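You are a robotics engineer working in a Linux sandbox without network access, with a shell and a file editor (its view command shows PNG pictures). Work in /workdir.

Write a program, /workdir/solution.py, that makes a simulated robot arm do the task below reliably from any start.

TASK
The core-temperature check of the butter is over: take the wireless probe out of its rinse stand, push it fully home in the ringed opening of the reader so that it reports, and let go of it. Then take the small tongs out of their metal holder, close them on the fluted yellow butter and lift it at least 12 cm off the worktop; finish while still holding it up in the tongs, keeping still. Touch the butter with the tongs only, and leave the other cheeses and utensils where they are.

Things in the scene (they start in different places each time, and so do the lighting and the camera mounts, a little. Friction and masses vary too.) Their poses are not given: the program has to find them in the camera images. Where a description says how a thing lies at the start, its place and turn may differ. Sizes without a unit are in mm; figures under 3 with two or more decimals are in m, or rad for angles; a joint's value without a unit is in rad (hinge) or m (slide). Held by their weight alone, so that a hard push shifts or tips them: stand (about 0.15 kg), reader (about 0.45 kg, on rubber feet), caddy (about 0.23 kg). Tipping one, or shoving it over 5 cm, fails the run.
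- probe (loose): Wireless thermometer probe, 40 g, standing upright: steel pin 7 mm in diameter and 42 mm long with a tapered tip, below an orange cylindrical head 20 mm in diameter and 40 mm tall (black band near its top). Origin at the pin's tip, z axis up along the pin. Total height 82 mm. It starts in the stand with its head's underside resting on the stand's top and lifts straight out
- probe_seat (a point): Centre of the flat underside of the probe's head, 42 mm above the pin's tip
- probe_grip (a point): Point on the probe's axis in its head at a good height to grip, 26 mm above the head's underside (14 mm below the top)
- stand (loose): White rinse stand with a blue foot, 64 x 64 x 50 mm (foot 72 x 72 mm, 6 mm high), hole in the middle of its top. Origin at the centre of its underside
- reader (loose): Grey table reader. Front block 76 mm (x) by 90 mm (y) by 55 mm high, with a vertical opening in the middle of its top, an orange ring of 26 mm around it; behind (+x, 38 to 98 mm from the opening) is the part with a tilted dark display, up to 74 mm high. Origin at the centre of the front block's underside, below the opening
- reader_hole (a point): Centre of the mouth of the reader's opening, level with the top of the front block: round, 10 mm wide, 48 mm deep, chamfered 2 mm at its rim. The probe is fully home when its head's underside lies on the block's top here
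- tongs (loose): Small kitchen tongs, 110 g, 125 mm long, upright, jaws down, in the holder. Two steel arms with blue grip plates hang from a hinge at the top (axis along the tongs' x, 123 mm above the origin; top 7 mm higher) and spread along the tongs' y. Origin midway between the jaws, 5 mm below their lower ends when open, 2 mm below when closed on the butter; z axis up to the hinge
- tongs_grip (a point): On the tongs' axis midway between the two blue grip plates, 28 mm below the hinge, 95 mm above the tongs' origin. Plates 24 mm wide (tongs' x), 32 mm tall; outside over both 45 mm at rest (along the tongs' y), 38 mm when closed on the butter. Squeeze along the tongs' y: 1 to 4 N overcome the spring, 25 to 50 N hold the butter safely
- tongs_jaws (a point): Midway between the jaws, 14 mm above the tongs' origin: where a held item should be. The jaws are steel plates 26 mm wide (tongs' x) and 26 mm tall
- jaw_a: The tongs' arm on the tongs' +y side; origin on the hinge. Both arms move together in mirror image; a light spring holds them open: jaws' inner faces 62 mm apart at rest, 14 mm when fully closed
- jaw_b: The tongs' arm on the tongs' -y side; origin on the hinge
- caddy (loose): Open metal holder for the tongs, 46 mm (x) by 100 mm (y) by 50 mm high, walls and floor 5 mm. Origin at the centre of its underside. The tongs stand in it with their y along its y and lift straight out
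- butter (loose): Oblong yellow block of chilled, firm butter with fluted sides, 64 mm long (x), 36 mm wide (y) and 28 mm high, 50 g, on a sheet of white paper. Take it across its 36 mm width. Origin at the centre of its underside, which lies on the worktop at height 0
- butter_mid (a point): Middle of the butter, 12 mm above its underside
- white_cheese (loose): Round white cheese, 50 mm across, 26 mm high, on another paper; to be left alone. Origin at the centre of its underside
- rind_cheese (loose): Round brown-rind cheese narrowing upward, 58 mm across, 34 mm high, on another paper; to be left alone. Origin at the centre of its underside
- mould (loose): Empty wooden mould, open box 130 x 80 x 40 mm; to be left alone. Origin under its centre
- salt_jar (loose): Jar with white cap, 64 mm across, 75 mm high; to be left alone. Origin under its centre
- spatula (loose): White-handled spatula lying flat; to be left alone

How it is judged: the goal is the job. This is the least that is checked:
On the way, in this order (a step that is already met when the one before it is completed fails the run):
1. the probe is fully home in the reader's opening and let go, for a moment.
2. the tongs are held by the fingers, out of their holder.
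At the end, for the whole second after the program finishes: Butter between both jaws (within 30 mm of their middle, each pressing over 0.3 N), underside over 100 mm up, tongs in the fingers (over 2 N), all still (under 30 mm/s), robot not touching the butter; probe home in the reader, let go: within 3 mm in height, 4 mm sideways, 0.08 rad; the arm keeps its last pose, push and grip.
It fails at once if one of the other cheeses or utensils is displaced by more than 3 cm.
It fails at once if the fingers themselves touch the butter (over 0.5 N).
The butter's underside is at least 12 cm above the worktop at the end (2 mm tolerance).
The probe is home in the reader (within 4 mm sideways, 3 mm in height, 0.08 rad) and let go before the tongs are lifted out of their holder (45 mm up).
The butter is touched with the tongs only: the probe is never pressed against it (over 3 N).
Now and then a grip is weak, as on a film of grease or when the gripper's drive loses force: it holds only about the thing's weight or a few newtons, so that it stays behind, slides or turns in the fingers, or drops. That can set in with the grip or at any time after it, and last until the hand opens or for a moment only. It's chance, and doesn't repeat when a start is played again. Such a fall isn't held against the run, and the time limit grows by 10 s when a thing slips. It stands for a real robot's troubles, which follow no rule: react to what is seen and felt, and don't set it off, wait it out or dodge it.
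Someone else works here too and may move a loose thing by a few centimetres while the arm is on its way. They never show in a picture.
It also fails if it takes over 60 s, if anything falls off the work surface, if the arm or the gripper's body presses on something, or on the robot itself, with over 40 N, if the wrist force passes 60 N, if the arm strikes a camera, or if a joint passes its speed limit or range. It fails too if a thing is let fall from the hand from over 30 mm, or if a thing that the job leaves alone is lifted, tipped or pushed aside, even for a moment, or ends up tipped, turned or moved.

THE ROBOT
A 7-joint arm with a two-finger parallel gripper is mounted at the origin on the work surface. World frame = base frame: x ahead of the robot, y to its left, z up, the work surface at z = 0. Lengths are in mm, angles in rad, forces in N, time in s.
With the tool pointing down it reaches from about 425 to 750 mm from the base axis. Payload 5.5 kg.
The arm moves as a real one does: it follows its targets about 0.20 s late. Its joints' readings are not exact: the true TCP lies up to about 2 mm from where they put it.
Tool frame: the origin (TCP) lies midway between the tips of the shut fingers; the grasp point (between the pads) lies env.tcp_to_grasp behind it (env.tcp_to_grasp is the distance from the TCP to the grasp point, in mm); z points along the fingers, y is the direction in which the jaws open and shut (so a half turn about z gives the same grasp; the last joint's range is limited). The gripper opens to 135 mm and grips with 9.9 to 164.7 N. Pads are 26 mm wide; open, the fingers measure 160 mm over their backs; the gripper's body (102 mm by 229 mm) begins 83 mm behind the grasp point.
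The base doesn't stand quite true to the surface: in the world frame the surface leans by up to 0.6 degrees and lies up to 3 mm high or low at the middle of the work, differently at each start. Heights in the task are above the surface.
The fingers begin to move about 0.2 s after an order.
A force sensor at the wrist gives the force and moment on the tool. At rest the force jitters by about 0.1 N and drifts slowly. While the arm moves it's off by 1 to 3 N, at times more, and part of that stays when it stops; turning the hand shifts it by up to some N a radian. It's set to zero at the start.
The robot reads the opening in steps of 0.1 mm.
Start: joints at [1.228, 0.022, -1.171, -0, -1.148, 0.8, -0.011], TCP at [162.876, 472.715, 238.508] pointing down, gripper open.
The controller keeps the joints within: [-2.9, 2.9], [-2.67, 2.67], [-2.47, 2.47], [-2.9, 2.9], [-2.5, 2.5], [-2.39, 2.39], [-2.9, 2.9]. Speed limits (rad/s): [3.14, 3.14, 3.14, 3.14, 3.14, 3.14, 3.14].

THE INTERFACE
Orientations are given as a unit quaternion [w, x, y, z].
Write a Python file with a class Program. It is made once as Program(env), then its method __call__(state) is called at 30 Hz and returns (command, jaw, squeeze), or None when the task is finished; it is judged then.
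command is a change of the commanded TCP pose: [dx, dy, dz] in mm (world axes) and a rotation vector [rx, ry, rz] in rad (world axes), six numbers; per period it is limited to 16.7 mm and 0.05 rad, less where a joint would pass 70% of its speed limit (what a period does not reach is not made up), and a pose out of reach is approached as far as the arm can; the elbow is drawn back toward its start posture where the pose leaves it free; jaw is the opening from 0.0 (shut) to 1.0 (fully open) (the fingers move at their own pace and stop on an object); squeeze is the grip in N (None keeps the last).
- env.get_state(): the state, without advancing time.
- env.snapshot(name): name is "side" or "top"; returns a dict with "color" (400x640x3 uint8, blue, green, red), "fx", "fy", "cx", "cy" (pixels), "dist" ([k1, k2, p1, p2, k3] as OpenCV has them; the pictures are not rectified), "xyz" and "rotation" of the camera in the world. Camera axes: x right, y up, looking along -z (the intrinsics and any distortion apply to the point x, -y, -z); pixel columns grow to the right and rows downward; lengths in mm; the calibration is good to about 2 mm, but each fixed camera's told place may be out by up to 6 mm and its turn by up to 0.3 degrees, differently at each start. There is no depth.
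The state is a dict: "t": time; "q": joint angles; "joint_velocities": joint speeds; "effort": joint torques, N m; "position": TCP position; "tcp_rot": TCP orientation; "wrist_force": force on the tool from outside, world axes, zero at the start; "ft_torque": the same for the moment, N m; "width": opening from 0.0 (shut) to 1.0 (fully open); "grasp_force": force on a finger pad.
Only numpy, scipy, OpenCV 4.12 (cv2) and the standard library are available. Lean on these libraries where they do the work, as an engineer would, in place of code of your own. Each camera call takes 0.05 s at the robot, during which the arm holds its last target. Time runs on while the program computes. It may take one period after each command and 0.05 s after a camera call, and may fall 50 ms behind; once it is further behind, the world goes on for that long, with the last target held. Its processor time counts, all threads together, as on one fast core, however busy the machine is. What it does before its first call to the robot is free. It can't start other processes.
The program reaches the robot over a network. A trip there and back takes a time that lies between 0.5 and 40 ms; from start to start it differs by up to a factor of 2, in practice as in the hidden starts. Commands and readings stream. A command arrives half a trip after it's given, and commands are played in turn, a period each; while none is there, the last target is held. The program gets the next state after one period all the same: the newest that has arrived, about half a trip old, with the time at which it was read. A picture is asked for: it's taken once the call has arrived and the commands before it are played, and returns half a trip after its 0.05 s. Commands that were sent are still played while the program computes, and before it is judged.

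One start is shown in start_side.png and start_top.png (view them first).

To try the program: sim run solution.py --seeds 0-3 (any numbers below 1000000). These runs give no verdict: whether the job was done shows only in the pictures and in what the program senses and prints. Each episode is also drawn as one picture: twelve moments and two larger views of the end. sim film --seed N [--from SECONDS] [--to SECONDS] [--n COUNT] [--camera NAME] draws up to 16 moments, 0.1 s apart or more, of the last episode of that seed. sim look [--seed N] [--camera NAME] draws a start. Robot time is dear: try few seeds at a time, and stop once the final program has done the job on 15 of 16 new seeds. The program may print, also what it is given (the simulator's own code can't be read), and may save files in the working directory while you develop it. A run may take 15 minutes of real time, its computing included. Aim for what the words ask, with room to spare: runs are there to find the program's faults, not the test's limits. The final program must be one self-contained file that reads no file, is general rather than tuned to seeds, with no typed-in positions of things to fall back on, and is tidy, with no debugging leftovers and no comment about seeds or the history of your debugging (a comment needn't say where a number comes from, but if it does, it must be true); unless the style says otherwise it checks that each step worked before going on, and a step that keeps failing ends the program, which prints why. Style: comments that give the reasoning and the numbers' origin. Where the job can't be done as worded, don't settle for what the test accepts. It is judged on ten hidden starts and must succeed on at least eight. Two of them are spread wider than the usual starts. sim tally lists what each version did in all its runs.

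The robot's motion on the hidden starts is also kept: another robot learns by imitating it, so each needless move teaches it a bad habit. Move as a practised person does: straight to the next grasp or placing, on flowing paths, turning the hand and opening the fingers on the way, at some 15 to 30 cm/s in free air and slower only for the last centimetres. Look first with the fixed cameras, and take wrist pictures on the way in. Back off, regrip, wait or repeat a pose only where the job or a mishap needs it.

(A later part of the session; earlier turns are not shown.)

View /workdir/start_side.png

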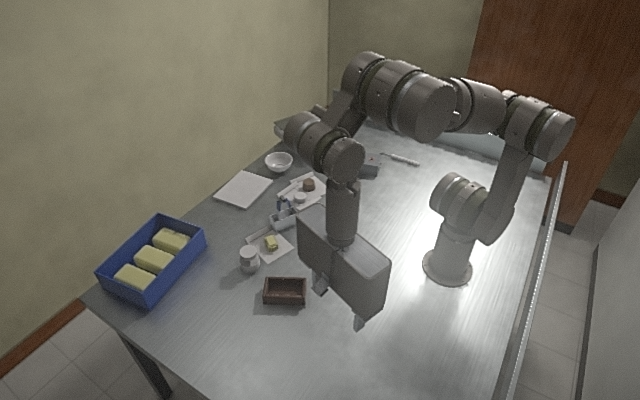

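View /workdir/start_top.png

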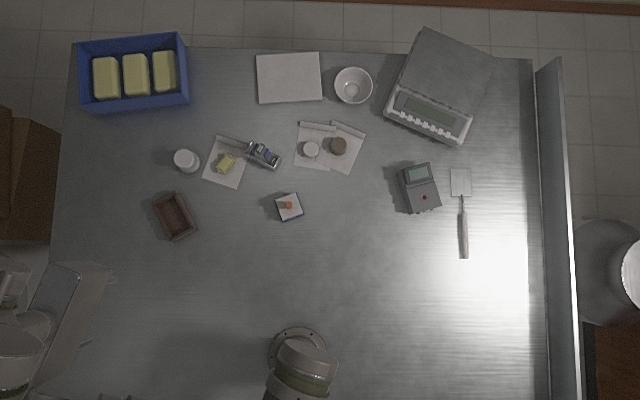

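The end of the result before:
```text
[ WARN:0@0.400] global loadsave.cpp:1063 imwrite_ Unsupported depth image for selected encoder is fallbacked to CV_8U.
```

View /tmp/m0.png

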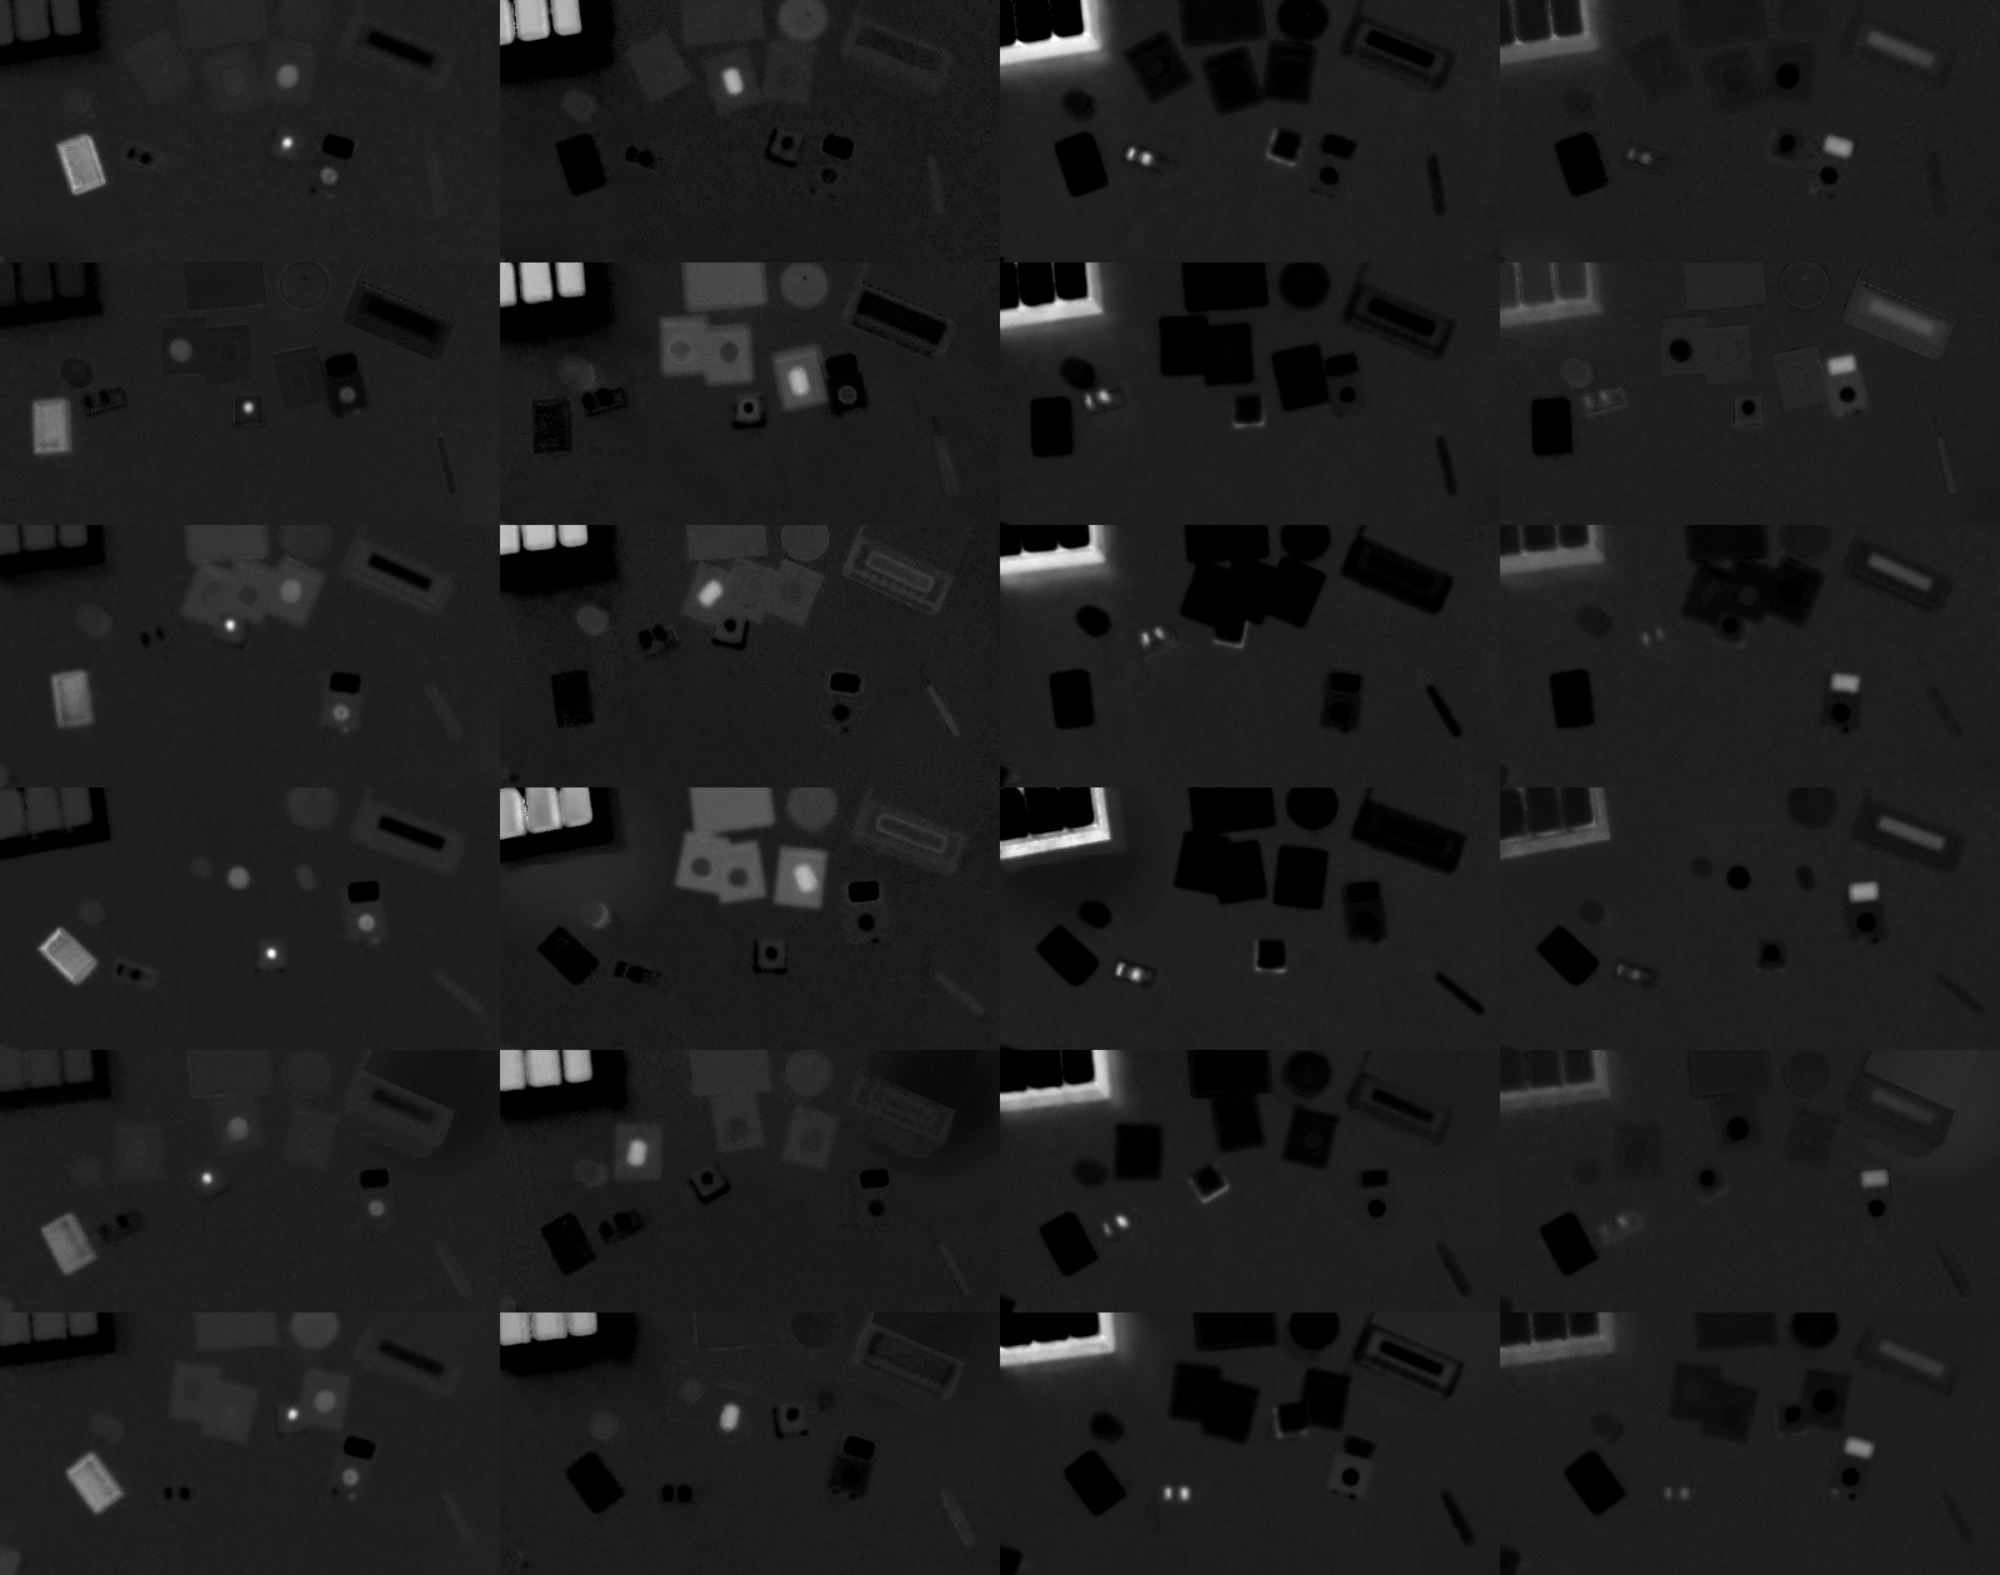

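```bash
cd /workdir; cat > vis.py <<'E'
from collections import namedtuple

import cv2
import numpy as np
from scipy import ndimage
from scipy.optimize import least_squares, nnls
from scipy.spatial.transform import Rotation

cv2.setNumThreads(1)
UP = np.array([0.0, 0.0, 1.0])

def about_z(yaw):
    c, s = np.cos(yaw), np.sin(yaw)
    return np.array([[c, -s, 0.0], [s, c, 0.0], [0.0, 0.0, 1.0]])

def from_wxyz(q):
    return Rotation.from_quat(np.roll(q, -1))

def rectangle(centre, u, v, step=4.0):
    u, v = np.array(u, float), np.array(v, float)
    nu, nv = (int(np.ceil(np.linalg.norm(w) / step)) for w in (u, v))
    a, b = np.meshgrid((np.arange(nu) + .5) / nu - .5, (np.arange(nv) + .5) / nv - .5)
    points = centre + a.reshape(-1, 1) * u + b.reshape(-1, 1) * v
    return np.hstack([points, np.tile(np.cross(u, v) / len(points), (len(points), 1))])

def band(r0, z0, r1, z1, step=3.5):
    n = int(np.ceil(np.hypot(r1 - r0, z1 - z0) / step))
    rows = []
    for k in (np.arange(n) + .5) / n:
        r, z = r0 + k * (r1 - r0), z0 + k * (z1 - z0)
        m = max(4, int(np.ceil(2 * np.pi * r / step)))
        for a in np.arange(m) * 2 * np.pi / m:
            normal = np.array([z1 - z0, 0, r0 - r1]) * 2 * np.pi * r / (m * n)
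            rows.append(np.r_[about_z(a) @ [r, 0, z], about_z(a) @ normal])
    return np.array(rows)

def both_sides(face):
    return [face, face * [-1, -1, 1, -1, -1, 1]]

ORANGE, YELLOW, BLUE, GREEN = (0, -1, 1), (-1, 1, 0), (1, -.5, -.5), (0, 1, -1)

class Shape:
    def __init__(self, name, tint, height, faces, turns, least):
        self.name, self.tint, self.height, self.turns, self.least = name, tint, height, turns, least
        self.points, self.areas = np.hsplit(np.vstack(faces), 2)
        ends = np.cumsum([len(f) for f in faces])
        self.faces = [slice(e - len(f), e) for e, f in zip(ends, faces)]

PROBE = Shape("probe", ORANGE, 76, [band(10, 14, 0, 14), band(10, -26, 10, 8)], [0], 0.2)
RING = Shape("reader", ORANGE, 55, [band(13, 0, 7, 0)], [0], 0.06)
BUTTER = Shape("butter", YELLOW, 12, [rectangle((0, 0, 16), (60, 0, 0), (0, 34, 0)),
    np.vstack(both_sides(rectangle((0, 18, 2), (0, 0, 28), (60, 0, 0)))),
    np.vstack(both_sides(rectangle((31, 0, 2), (0, 34, 0), (0, 0, 28))))], np.arange(-3, 3) * np.pi / 6, 0.12)
TONGS = Shape("tongs", BLUE, 95, [np.vstack(both_sides(rectangle((0, 22.5, 0), (0, -4, 32), (24, 0, 0)))),
    *both_sides(rectangle((0, 17, 16), (24, 0, 0), (0, 7, 0))),
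    np.vstack(both_sides(rectangle((0, 15, 0), (24, 0, 0), (0, -4, 32))))], np.arange(-3, 3) * np.pi / 6, 0.12)

Sighting = namedtuple("Sighting", "position yaw match colour")

class View:
    def __init__(self, shot, correction=np.zeros(6), white=None):
        self.shot = shot
        self.image = shot["color"]
        self.matrix = np.array([[shot["fx"], 0, shot["cx"]], [0, shot["fy"], shot["cy"]], [0, 0, 1]])
        self.dist = np.asarray(shot["dist"], float)
        self.correct(correction)
        self.white = white

    def correct(self, correction):
        self.eye = self.shot["xyz"] + correction[:3]
        turn = Rotation.from_rotvec(correction[3:]) * from_wxyz(self.shot["rotation"])
        self.axes = turn.as_matrix() * [1, -1, -1]

    def project(self, points):
        local = (np.reshape(points, (-1, 3)) - self.eye) @ self.axes
        return cv2.projectPoints(local, np.zeros(3), np.zeros(3), self.matrix, self.dist)[0][:, 0]

    def at_height(self, pixel, z):
        xy = cv2.undistortPoints(np.reshape(pixel, (1, 1, 2)).astype(float), self.matrix, self.dist)
        ray = self.axes @ np.append(xy, 1)
        return self.eye + ray * (z - self.eye[2]) / ray[2]

    def worktop_colour(self):
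        spots = [about_z(a) @ [r, 0, 0] for a in np.linspace(-1, 1, 30) for r in range(250, 600, 20)]
        u, v = self.project(spots).round().astype(int).T
        colours = self.image[v.clip(0, 399), u.clip(0, 639)] + 1.0
        return np.median(colours / colours.mean(1, keepdims=True), 0)

    def window(self, pixels, margin):
        size = self.image.shape[1::-1]
        lo = np.clip(np.floor(pixels.min(0) - margin), 0, size).astype(int)
        hi = np.clip(np.ceil(pixels.max(0) + margin + 1), 0, size).astype(int)
        return np.s_[lo[1]:hi[1], lo[0]:hi[0]]

    def tint(self, weights, window):
        return self.image[window].astype(np.float32) @ np.float32(weights / self.white)

    def draw(self, shape, position, turn, window):
        pixels = self.project(shape.points @ turn.T + position)
        sight = self.eye - position
        depth = -sight @ self.axes[:, 2]
        cover = np.maximum(shape.areas @ turn.T @ sight, 0) * self.matrix[0, 0] ** 2 / depth ** 3
        rows, cols = (np.exp(-.5 * ((np.arange(w.start, w.stop)[:, None] - p) / BLUR) ** 2) / (BLUR * np.sqrt(2 * np.pi))
                      for w, p in zip(window, pixels.T[::-1]))
        return np.array([(rows[:, f] * cover[f]) @ cols[:, f].T for f in shape.faces])

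    def search(self, shape, position, yaws, radius):
        centre = self.project(position)[0]
        reach = radius * self.matrix[0, 0] / np.linalg.norm(self.eye - position)
        best = (-np.inf, position, 0)
        for yaw in yaws:
            pixels = self.project(shape.points @ about_z(yaw).T + position)
            inner, outer = self.window(pixels, 4), self.window(pixels, 4 + reach)
            template = np.float32(self.draw(shape, position, about_z(yaw), inner).sum(0))
            tint = self.tint(shape.tint, outer)
            score = cv2.matchTemplate(tint, template, cv2.TM_CCOEFF_NORMED) ** 4 * cv2.matchTemplate(tint, template, cv2.TM_CCOEFF) / template.std() / np.sqrt(template.size)
            _, top, _, (u, v) = cv2.minMaxLoc(score)
            if top > best[0]:
                shift = (u + outer[1].start - inner[1].start, v + outer[0].start - inner[0].start)
                best = (top, self.at_height(centre + shift, position[2]), yaw)
        return best[1:]

    def fit(self, shape, position, yaw, free_yaw):
        window = self.window(self.project(shape.points @ about_z(yaw).T + position), 4)
        seen = self.tint(shape.tint, window).ravel().astype(float)
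        seen -= seen.mean()
        def pose(x):
            return position + [x[0], x[1], 0], yaw + (x[2] / 20 if free_yaw else 0)
        def model(x):
            p, a = pose(x)
            faces = self.draw(shape, p, about_z(a), window).reshape(len(shape.faces), -1).T
            return faces @ nnls(faces - faces.mean(0), seen)[0]
        def misfit(x):
            m = model(x)
            return m - m.mean() - seen
        result = least_squares(misfit, np.zeros(2 + free_yaw), method="lm", ftol=1e-3, max_nfev=24)
        return Sighting(*pose(result.x), 1 - 2 * result.cost / (seen @ seen + 1e-9), model(result.x).max() / (self.image[window].mean() + 20))

    def find(self, shape):
        whole = np.s_[:, :]
        tint = self.tint(shape.tint, whole)
        size = 4 if shape is BUTTER else 2
        blobs = cv2.GaussianBlur(tint, (0, 0), size) - cv2.GaussianBlur(tint, (0, 0), 2 * size)
        v, u = np.nonzero((blobs == cv2.dilate(blobs, np.ones((13, 13)))) & (blobs > 1))
        found = []
        for k in np.argsort(-blobs[v, u]):
            p = self.at_height((u[k], v[k]), shape.height)
            if p[0] > 150 and 280 < np.hypot(*p[:2]) < 830:
                found.append(self.fit(shape, *self.search(shape, p, shape.turns, 25), len(shape.turns) > 1))
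                if len(found) == 8: break
        return found
BLUR = 1.4

BOLTS = np.array([about_z(a) @ [76, 0, 8] for a in np.radians([-30, 30, 90, 150])])
def find_bolts(view, bolts):
    px = view.project(bolts)
    window = view.window(px, 14)
    grey = np.log(view.image[window].mean(2) + 10.0)
    dark = cv2.GaussianBlur(cv2.morphologyEx(grey, cv2.MORPH_BLACKHAT, np.ones((3, 3))), (0, 0), .7)
    # dark spot = both curvatures positive
    yy, xy, xx = (ndimage.gaussian_filter(grey, 1.0, order=o) for o in ((2, 0), (1, 1), (0, 2)))
    dark = (xx + yy) / 2 - np.hypot((xx - yy) / 2, xy)
    local = px - (window[1].start, window[0].start)
    g = np.arange(-6, 6.01, .1)
    du, dv = np.meshgrid(g, g)
    s = np.array([ndimage.map_coordinates(dark, [v + dv, u + du], order=3) for u, v in local])
    tot = np.sqrt(s.clip(0)).sum(0)
    k = np.argmax(tot)
    far = np.hypot(du - du.flat[k], dv - dv.flat[k]) > 2
    return px + (du.flat[k], dv.flat[k]), tot.max(), tot[far].max()
E
cat > t3.py <<'E'
from vis import *
import vis,pickle,time
np.set_printoptions(precision=2,suppress=True,linewidth=200)
D=[pickle.load(open(f'data/cap{s}.pkl','rb')) for s in range(4)]
for s in range(4):
  for c,b in (('top',BOLTS[:3]),('side',BOLTS[1:])):
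    for k in range(2):
      v=View(D[s][c][k]); px,a,bb=find_bolts(v,b); print(s,c,v.at_height(px[1],8)-b[1],round(a,2),round(bb,2))
for B in (1.0,1.2,1.4,1.6,1.8):
  vis.BLUR=B; o=[]
  for sh in (PROBE,RING,TONGS,BUTTER):
    m=[]
    for s in range(4):
      v=View(D[s]['top'][0]); v.white=v.worktop_colour(); m.append(max(f.match for f in v.find(sh)))
    o.append(np.mean(m))
  print(B,np.array(o)*100)
vis.BLUR=1.4
for s in range(40):
    shot=dict(D[min(s,3) if s<4 else 1]['top'][0]); shot['color']=cv2.imread(f'looks/top_{s}.png')
    v=View(shot); v.white=v.worktop_colour(); o=''; t=time.process_time()
    for sh in (PROBE,RING,TONGS,BUTTER):
        F=v.find(sh); f=sorted(F,key=lambda f:-f.match)+[Sighting(0,0,0,0)]
        o+=' | %4.0f %4.0f %3.0f m%.2f c%.2f #%d (%.2f %.2f)'%(*f[0].position[:2],np.degrees(f[0].yaw),f[0].match,f[0].colour,np.argmax([x.match for x in F]),f[1].match,f[1].colour)
    print('%2d'%s,o,round(time.process_time()-t,2))
E
OMP_NUM_THREADS=1 python3 t3.py
```

```text
0 top [4.   3.22 0.  ] 2.07 0.35
0 top [4.28 3.22 0.  ] 2.02 0.35
0 side [-3.21  4.57  0.  ] 0.82 0.3
0 side [-3.21  4.57  0.  ] 0.81 0.32
1 top [-3.57  9.6   0.  ] 1.61 0.38
1 top [-3.57  9.6   0.  ] 1.64 0.37
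1 side [-2.05 -1.07  0.  ] 0.83 0.32
1 side [-2.05 -1.07  0.  ] 0.86 0.34
2 top [6.62 1.93 0.  ] 1.93 0.37
2 top [6.62 1.63 0.  ] 1.89 0.41
2 side [10.64  7.43  0.  ] 0.95 0.31
2 side [10.64  7.43  0.  ] 0.9 0.34
3 top [ 0.68 -3.58  0.  ] 1.9 0.3
3 top [ 0.68 -3.58  0.  ] 1.9 0.28
3 side [ 1.43 -4.42  0.  ] 0.96 0.36
3 side [ 1.43 -4.42  0.  ] 0.95 0.48
1.0 [96.61 66.98 90.79 95.74]
1.2 [97.9  73.17 93.58 96.91]
1.4 [98.73 78.37 95.67 97.81]
1.6 [99.22 82.35 97.11 98.42]
1.8 [99.41 85.   97.99 98.86]
 0  |  505 -106   0 m0.99 c0.26 #0 (0.49 0.09) |  508 -108   0 m0.75 c0.18 #0 (0.72 0.08) |  475  234 -18 m0.97 c0.23 #0 (0.97 0.23) |  667   22  18 m0.98 c0.21 #0 (0.95 0.09) 0.33
 1  |  547  -47   0 m0.99 c0.30 #0 (0.78 0.05) |  551  -48   0 m0.78 c0.20 #0 (0.77 0.10) |  485  361  -5 m0.96 c0.31 #3 (0.96 0.31) |  646   62   3 m0.98 c0.21 #0 (0.97 0.10) 0.3
 2  |  446  -58   0 m0.99 c0.27 #0 (0.88 0.07) |  545 -317   0 m0.82 c0.10 #3 (0.74 0.18) |  462  346   7 m0.98 c0.15 #0 (0.98 0.15) |  683  187   7 m0.98 c0.22 #0 (0.97 0.09) 0.28
 3  |  538 -135   0 m0.99 c0.30 #0 (0.66 0.11) |  354 -361   0 m0.78 c0.10 #2 (0.76 0.20) |  504  156  25 m0.92 c0.22 #0 (0.92 0.22) |  431 -373 -90 m0.98 c0.12 #3 (0.98 0.22) 0.31
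 4  |  608   48   0 m0.99 c0.32 #0 (0.81 0.06) |  402 -186   0 m0.82 c0.11 #1 (0.80 0.23) |  483  181 -10 m0.95 c0.28 #0 (0.95 0.28) |  579 -239  29 m0.97 c0.23 #0 (0.90 0.11) 0.29
 5  |  435   31   0 m0.99 c0.28 #0 (0.63 0.12) |  489 -248   0 m0.79 c0.11 #2 (0.74 0.19) |  537  209  14 m0.95 c0.30 #0 (0.95 0.30) |  687  -95  -4 m0.98 c0.23 #0 (0.94 0.12) 0.28
 6  |  498   -1   0 m0.99 c0.24 #0 (0.65 0.09) |  528 -240   0 m0.80 c0.08 #1 (0.77 0.16) |  521  352  17 m0.91 c0.22 #1 (0.91 0.22) |  566 -127  13 m0.96 c0.16 #0 (0.94 0.10) 0.33
 7  |  520 -106   0 m0.98 c0.27 #0 (0.63 0.12) |  545 -263   0 m0.79 c0.11 #1 (0.77 0.18) |  407  303   1 m0.97 c0.30 #1 (0.97 0.30) |  594  117 -36 m0.98 c0.23 #0 (0.97 0.09) 0.35
 8  |  450  -85   0 m0.99 c0.27 #0 (0.82 0.04) |  360 -289   0 m0.78 c0.09 #3 (0.74 0.18) |  561  267  -6 m0.97 c0.32 #0 (0.97 0.32) |  675  212  -9 m0.98 c0.21 #0 (0.95 0.09) 0.31
 9  |  524  -25   0 m0.98 c0.29 #0 (0.52 0.07) |  367 -202   0 m0.76 c0.09 #5 (0.76 0.19) |  513  290  15 m0.95 c0.22 #1 (0.95 0.22) |  676  194   6 m0.98 c0.23 #0 (0.96 0.09) 0.32
10  |  606   40   0 m0.99 c0.26 #0 (0.54 0.09) |  394 -219   0 m0.78 c0.08 #2 (0.78 0.17) |  577  220  21 m0.91 c0.23 #0 (0.91 0.23) |  469 -238 -99 m0.97 c0.10 #1 (0.97 0.19) 0.29
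11  |  516  -56   0 m0.99 c0.32 #0 (0.80 0.05) |  532 -334   0 m0.80 c0.11 #1 (0.77 0.22) |  526  116  16 m0.89 c0.37 #0 (0.89 0.37) |  516 -173 -17 m0.97 c0.18 #0 (0.95 0.10) 0.28
12  |  440   56   0 m0.99 c0.25 #0 (0.53 0.06) |  397 -128   0 m0.76 c0.10 #1 (0.73 0.16) |  501  305  -5 m0.98 c0.34 #0 (0.98 0.34) |  555  -69 -42 m0.97 c0.19 #0 (0.90 0.08) 0.29
13  |  529  -82   0 m0.98 c0.25 #0 (0.56 0.09) |  387 -267   0 m0.77 c0.08 #1 (0.76 0.16) |  512  118  -6 m0.93 c0.20 #0 (0.93 0.20) |  644  169  15 m0.98 c0.19 #0 (0.86 0.06) 0.3
14  |  639   54   0 m0.99 c0.29 #0 (0.76 0.07) |  341 -300   0 m0.80 c0.10 #1 (0.79 0.19) |  594  187  -4 m0.97 c0.32 #0 (0.97 0.32) |  662 -109  -9 m0.98 c0.21 #0 (0.97 0.10) 0.32
15  |  492   96   0 m0.98 c0.24 #0 (0.58 0.08) |  367 -293   0 m0.78 c0.07 #1 (0.74 0.16) |  513  250  17 m0.97 c0.28 #0 (0.97 0.28) |  592 -181 -31 m0.98 c0.17 #0 (0.95 0.05) 0.22
16  |  463   12   0 m0.98 c0.29 #0 (0.44 0.09) |  364 -214   0 m0.74 c0.09 #5 (0.74 0.19) |  332  321  32 m0.97 c0.48 #2 (0.97 0.48) |  538 -225  25 m0.98 c0.20 #0 (0.90 0.06) 0.32
17  |  473  -42   0 m0.99 c0.27 #0 (0.72 0.05) |  431 -267   0 m0.75 c0.10 #1 (0.74 0.18) |  517  288 -29 m0.96 c0.18 #1 (0.96 0.18) |  722   28  -1 m0.98 c0.21 #0 (0.97 0.08) 0.3
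18  |  493   32   0 m0.99 c0.28 #0 (0.56 0.09) |  497   32   0 m0.75 c0.18 #0 (0.74 0.09) |  468  295 -30 m0.98 c0.47 #0 (0.98 0.47) |  722   64   0 m0.98 c0.24 #0 (0.97 0.12) 0.28
19  |  500  -79   0 m0.98 c0.26 #0 (0.59 0.09) |  403 -260   0 m0.77 c0.08 #1 (0.75 0.17) |  453  247   8 m0.96 c0.27 #0 (0.96 0.27) |  685  -55  -3 m0.98 c0.20 #0 (0.95 0.07) 0.29
20  |  564   69   0 m0.98 c0.27 #0 (0.58 0.08) |  569   71   0 m0.78 c0.18 #0 (0.77 0.07) |  433  267  16 m0.96 c0.34 #0 (0.96 0.34) |  604  -42   6 m0.98 c0.22 #0 (0.94 0.08) 0.29
21  |  522 -118   0 m0.99 c0.30 #0 (0.64 0.11) |  475 -279   0 m0.80 c0.10 #1 (0.77 0.19) |  461  252  10 m0.96 c0.15 #0 (0.96 0.15) |  622 -175  -2 m0.97 c0.18 #0 (0.97 0.09) 0.32
22  |  484  -33   0 m0.98 c0.26 #0 (0.55 0.11) |  487  -33   0 m0.76 c0.17 #0 (0.73 0.10) |  544  310  16 m0.95 c0.22 #1 (0.95 0.22) |  604 -144   0 m0.98 c0.23 #0 (0.96 0.10) 0.34
23  |  509   48   0 m0.99 c0.28 #0 (0.58 0.10) |  407 -184   0 m0.81 c0.09 #1 (0.74 0.18) |  441  153  -9 m0.94 c0.29 #1 (0.94 0.29) |  720  118 -26 m0.95 c0.19 #0 (0.94 0.10) 0.28
24  |  539   23   0 m0.99 c0.28 #0 (0.56 0.09) |  391 -181   0 m0.78 c0.08 #3 (0.78 0.19) |  593  195   1 m0.96 c0.15 #1 (0.96 0.15) |  697   44 -42 m0.98 c0.20 #0 (0.96 0.09) 0.28
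25  |  503 -131   0 m0.99 c0.27 #0 (0.71 0.08) |  536 -266   0 m0.80 c0.07 #1 (0.75 0.18) |  464  220   1 m0.97 c0.23 #0 (0.97 0.23) |  719  -25 -12 m0.97 c0.19 #0 (0.92 0.07) 0.31
26  |  559  -99   0 m0.99 c0.27 #0 (0.81 0.11) |  367 -314   0 m0.79 c0.09 #1 (0.77 0.18) |  449  223 -15 m0.96 c0.23 #0 (0.96 0.23) |  708  -54  -0 m0.98 c0.20 #0 (0.98 0.10) 0.28
27  |  455  -72   0 m0.96 c0.26 #0 (0.55 0.07) |  454 -214   0 m0.78 c0.09 #1 (0.74 0.17) |  549  310 -10 m0.98 c0.34 #1 (0.98 0.34) |  599   56 -31 m0.98 c0.21 #0 (0.97 0.08) 0.28
28  |  562   30   0 m0.99 c0.29 #0 (0.55 0.12) |  395 -155   0 m0.80 c0.10 #1 (0.77 0.19) |  414  234 -11 m0.97 c0.31 #0 (0.97 0.31) |  533 -245  -7 m0.97 c0.19 #0 (0.91 0.09) 0.28
29  |  447  -54   0 m0.99 c0.28 #0 (0.55 0.11) |  450  -54   0 m0.74 c0.18 #0 (0.73 0.10) |  409  278 -19 m0.95 c0.18 #1 (0.95 0.18) |  603 -290 -86 m0.97 c0.11 #4 (0.93 0.17) 0.31
30  |  508   85   0 m0.99 c0.26 #0 (0.57 0.08) |  511   87   0 m0.78 c0.18 #0 (0.75 0.08) |  463  330  13 m0.97 c0.34 #0 (0.97 0.34) |  633  151 -39 m0.98 c0.20 #0 (0.96 0.08) 0.28
31  |  471   -5   0 m0.99 c0.32 #0 (0.73 0.14) |  530 -256   0 m0.83 c0.12 #1 (0.76 0.22) |  411  271 -24 m0.96 c0.38 #2 (0.96 0.38) |  597   51   7 m0.98 c0.22 #0 (0.97 0.10) 0.31
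32  |  548   55   0 m0.98 c0.27 #0 (0.60 0.12) |  553   56   0 m0.78 c0.18 #0 (0.76 0.10) |  449  279   2 m0.93 c0.17 #0 (0.93 0.17) |  605  176  26 m0.98 c0.22 #0 (0.95 0.09) 0.3
33  |  538  -60   0 m0.99 c0.32 #0 (0.63 0.11) |  542  -61   0 m0.79 c0.22 #0 (0.76 0.10) |  543  235  18 m0.90 c0.20 #0 (0.90 0.20) |  665 -283  18 m0.98 c0.20 #0 (0.96 0.10) 0.3
34  |  540   96   0 m0.98 c0.25 #0 (0.64 0.09) |  463 -307   0 m0.81 c0.08 #1 (0.77 0.17) |  430  309  26 m0.98 c0.30 #0 (0.98 0.30) |  618  274  -9 m0.97 c0.17 #0 (0.97 0.05) 0.31
35  |  559  -33   0 m0.98 c0.28 #0 (0.61 0.04) |  563  -33   0 m0.78 c0.19 #0 (0.72 0.09) |  491  162 -25 m0.93 c0.32 #0 (0.93 0.32) |  612   82  11 m0.98 c0.18 #0 (0.98 0.08) 0.29
36  |  497   74   0 m0.99 c0.24 #0 (0.59 0.11) |  371 -261   0 m0.80 c0.10 #2 (0.74 0.15) |  410  279 -14 m0.96 c0.22 #0 (0.96 0.22) |  552  -49  18 m0.98 c0.19 #0 (0.95 0.08) 0.31
37  |  488   52   0 m0.98 c0.27 #0 (0.80 0.06) |  436 -395   0 m0.77 c0.11 #2 (0.76 0.18) |  507  193 -17 m0.88 c0.27 #1 (0.88 0.27) |  595 -107 -16 m0.98 c0.23 #0 (0.97 0.10) 0.3
38  |  599 -108   0 m0.98 c0.27 #0 (0.53 0.09) |  606 -111   0 m0.77 c0.17 #0 (0.76 0.09) |  415  167  -3 m0.97 c0.29 #0 (0.97 0.29) |  608   43 -13 m0.97 c0.19 #0 (0.88 0.06) 0.31
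39  |  429   17   0 m0.99 c0.28 #0 (0.56 0.09) |  499 -189   0 m0.79 c0.09 #1 (0.73 0.18) |  517  271  -1 m0.97 c0.26 #0 (0.97 0.26) |  623  157   6 m0.98 c0.20 #0 (0.94 0.08) 0.32
```

```bash
cd /workdir; sed -i 's/^BLUR = 1.4/BLUR = 2.0/; s/(0, -1, 1), (-1, 1, 0)/(0, -1, 1), (-1, .6, .4)/' vis.py; cat vis.py > ex1.py; cat >> ex1.py <<'E'
import pickle
def prog(t,T,r):
    r=min(r,T/2); t=np.clip(t,0,T)
    f=lambda u:(u-r/np.pi*np.sin(np.pi*u/r))/2 if u<r else u-r/2
    return f(t)/(T-r) if t<T/2 else 1-f(T-t)/(T-r)
def down(yaw): return Rotation.from_matrix(about_z(yaw)@np.diag([-1,1,-1]))
class Program:
    def __init__(s,env): s.env=env; s.g=s.run(); s.log=[]; s.fr=[]; s.jaw=135; s.sq=30; s.tag=''
    def __call__(s,st):
        s.st=st
        try: c=next(s.g)
        except StopIteration:
            pickle.dump((s.log,s.fr),open('/workdir/data/ex_%.3f.pkl'%s.fr[0][2]['xyz'][0],'wb')); return None
        s.p=s.p+c[:3]; s.R=Rotation.from_rotvec(c[3:])*s.R
        s.log.append(dict(st,cmd=s.p.copy(),jaw=s.jaw,tag=s.tag)); return c,s.jaw/135,s.sq
    def snap(s,n):
        d=s.env.snapshot(n); s.fr.append((n,s.env.get_state(),d,s.tag)); return d
    def move(s,p,R=None,v=250,pics=0,stop=None):
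        d=np.r_[p-s.p,((R or s.R)*s.R.inv()).as_rotvec()]; T=max(np.linalg.norm(d[:3])/v,np.linalg.norm(d[3:]))+.3
        for k in range(int(T*30)+1):
            yield d*(prog((k+1)/30,T,.3)-prog(k/30,T,.3))
            if pics and k%pics==pics-1: s.snap('top'); s.snap('side')
            if stop and stop(): print('stopped',s.tag); return
    def wait(s,T,pic=True):
        for k in range(int(T*30)): yield np.zeros(6)
        if pic: s.snap('top'); s.snap('side')
    def run(s):
        s.p=s.st['position'].copy(); s.R=from_wxyz(s.st['tcp_rot'])
        v=View(s.snap('top')); s.snap('side'); v.white=v.worktop_colour()
        px,_,_=find_bolts(v,BOLTS[:3]); sg=np.r_[[3]*3,[.003]*3]
        def res(x): v.correct(x*sg); return np.r_[(v.project(BOLTS[:3])-px).mean(0)/.15,x]
        v.correct(least_squares(res,np.zeros(6)).x*sg)
        P,T,B=(max(v.find(sh),key=lambda f:f.match**4*f.colour) for sh in (PROBE,TONGS,BUTTER))
        H=max([f for f in v.find(RING) if np.linalg.norm((f.position-P.position)[:2])>40],key=lambda f:f.match)
        print(P,H,T,B,sep='\n')
        s.tag='toprobe'; s.jaw=50
        yield from s.move(P.position+70*UP,down(0),pics=10); yield from s.wait(.4)
        yield from s.move(P.position-11.5*UP,v=120); yield from s.wait(.4)
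        s.tag='grip'; s.jaw=0; yield from s.wait(1)
        s.tag='lift'; yield from s.move(s.p+70*UP); yield from s.wait(.4)
        s.tag='carry'; yield from s.move(H.position+75*UP,pics=8); yield from s.wait(.5)
        f0=s.st['wrist_force']; hard=lambda:np.linalg.norm(s.st['wrist_force']-f0)>8
        s.tag='insert'; yield from s.move(H.position+8*UP,v=25,stop=hard); yield from s.wait(.5)
        s.tag='release'; s.jaw=70; yield from s.wait(.6)
        yield from s.move(s.p+90*UP)
        s.tag='totongs'; yield from s.move(T.position+65*UP,down(T.yaw),pics=10); yield from s.wait(.3)
        yield from s.move(T.position-11.5*UP,v=120); yield from s.wait(.4)
        s.tag='griptongs'
        for j in (46,44,43,42,41,40): s.jaw=j; yield from s.wait(.5,False)
        s.jaw=42.5; yield from s.wait(.5)
        s.tag='lifttongs'; yield from s.move(s.p+110*UP,v=150); yield from s.wait(.4)
        s.tag='tobutter'; yield from s.move(B.position+170*UP,down(B.yaw),pics=10); yield from s.wait(.3)
        yield from s.move(B.position+120*UP); yield from s.wait(.3)
        f0=s.st['wrist_force']
        s.tag='down'; yield from s.move(B.position+(83.5-12+2)*UP,v=60,stop=hard); yield from s.wait(.4)
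        s.tag='close'; s.jaw=0; s.sq=40; yield from s.wait(.8)
        s.tag='up'; yield from s.move(s.p+150*UP,v=150); yield from s.wait(.6)
E
sim run ex1.py --seeds 0; ls data pics
```

```text
seed 0: stopped at 13.39 s: the force at the wrist passed 60 N (13.39 s, 0.32 s of it while the program computed)
  peaks (forces smoothed over 0.04 s; joint_speed as a share of its limit): {'wrist_N': 60.4, 'joint_speed': 0.2}
  printed:
    Sighting(position=array([ 501.25598586, -109.03078074,   76.        ]), yaw=0, match=np.float64(0.9906546906852612), colour=np.float64(0.26835658262614753))
    Sighting(position=array([ 426.93845741, -206.98582064,   55.        ]), yaw=0, match=np.float64(0.7489876740495693), colour=np.float64(0.08382934444013683))
    Sighting(position=array([470.61604058, 229.4816329 ,  95.        ]), yaw=np.float64(-0.31689035601741034), match=np.float64(0.9803024647630381), colour=np.float64(0.2398837710568372))
    Sighting(position=array([662.65555882,  19.43634686,  12.        ]), yaw=np.float64(0.30339089367566857), match=np.float64(0.9912933002609121), colour=np.float64(0.23666858826488418))
    stopped insert
seed 0 drawn, picture: /workdir/pics/film_5_0.png
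1 run
data:
cap0.pkl
cap1.pkl
cap2.pkl
cap3.pkl

pics:
film_5_0.png
look_1.png
look_2.png
look_83.png
look_84.png
```

View /workdir/pics/film_5_0.png

```bash
cd /workdir; sim film --seed 0 --from 10 --to 13.4 --n 8; sim film --seed 0 --camera x
```

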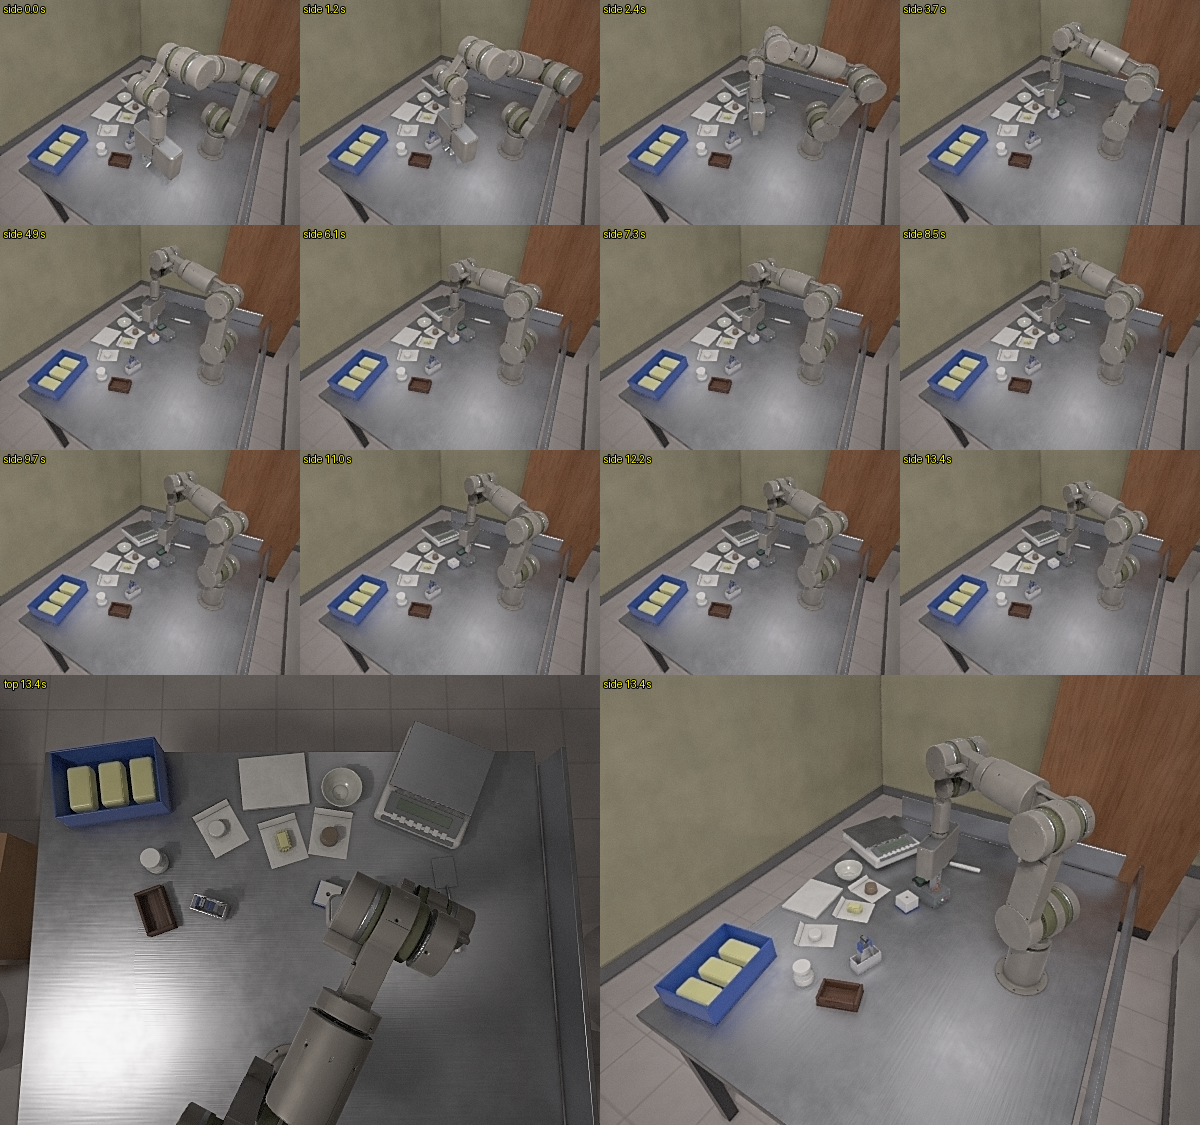

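```text
picture: /workdir/pics/part_0_0.png
refused: cameras: side, top
```

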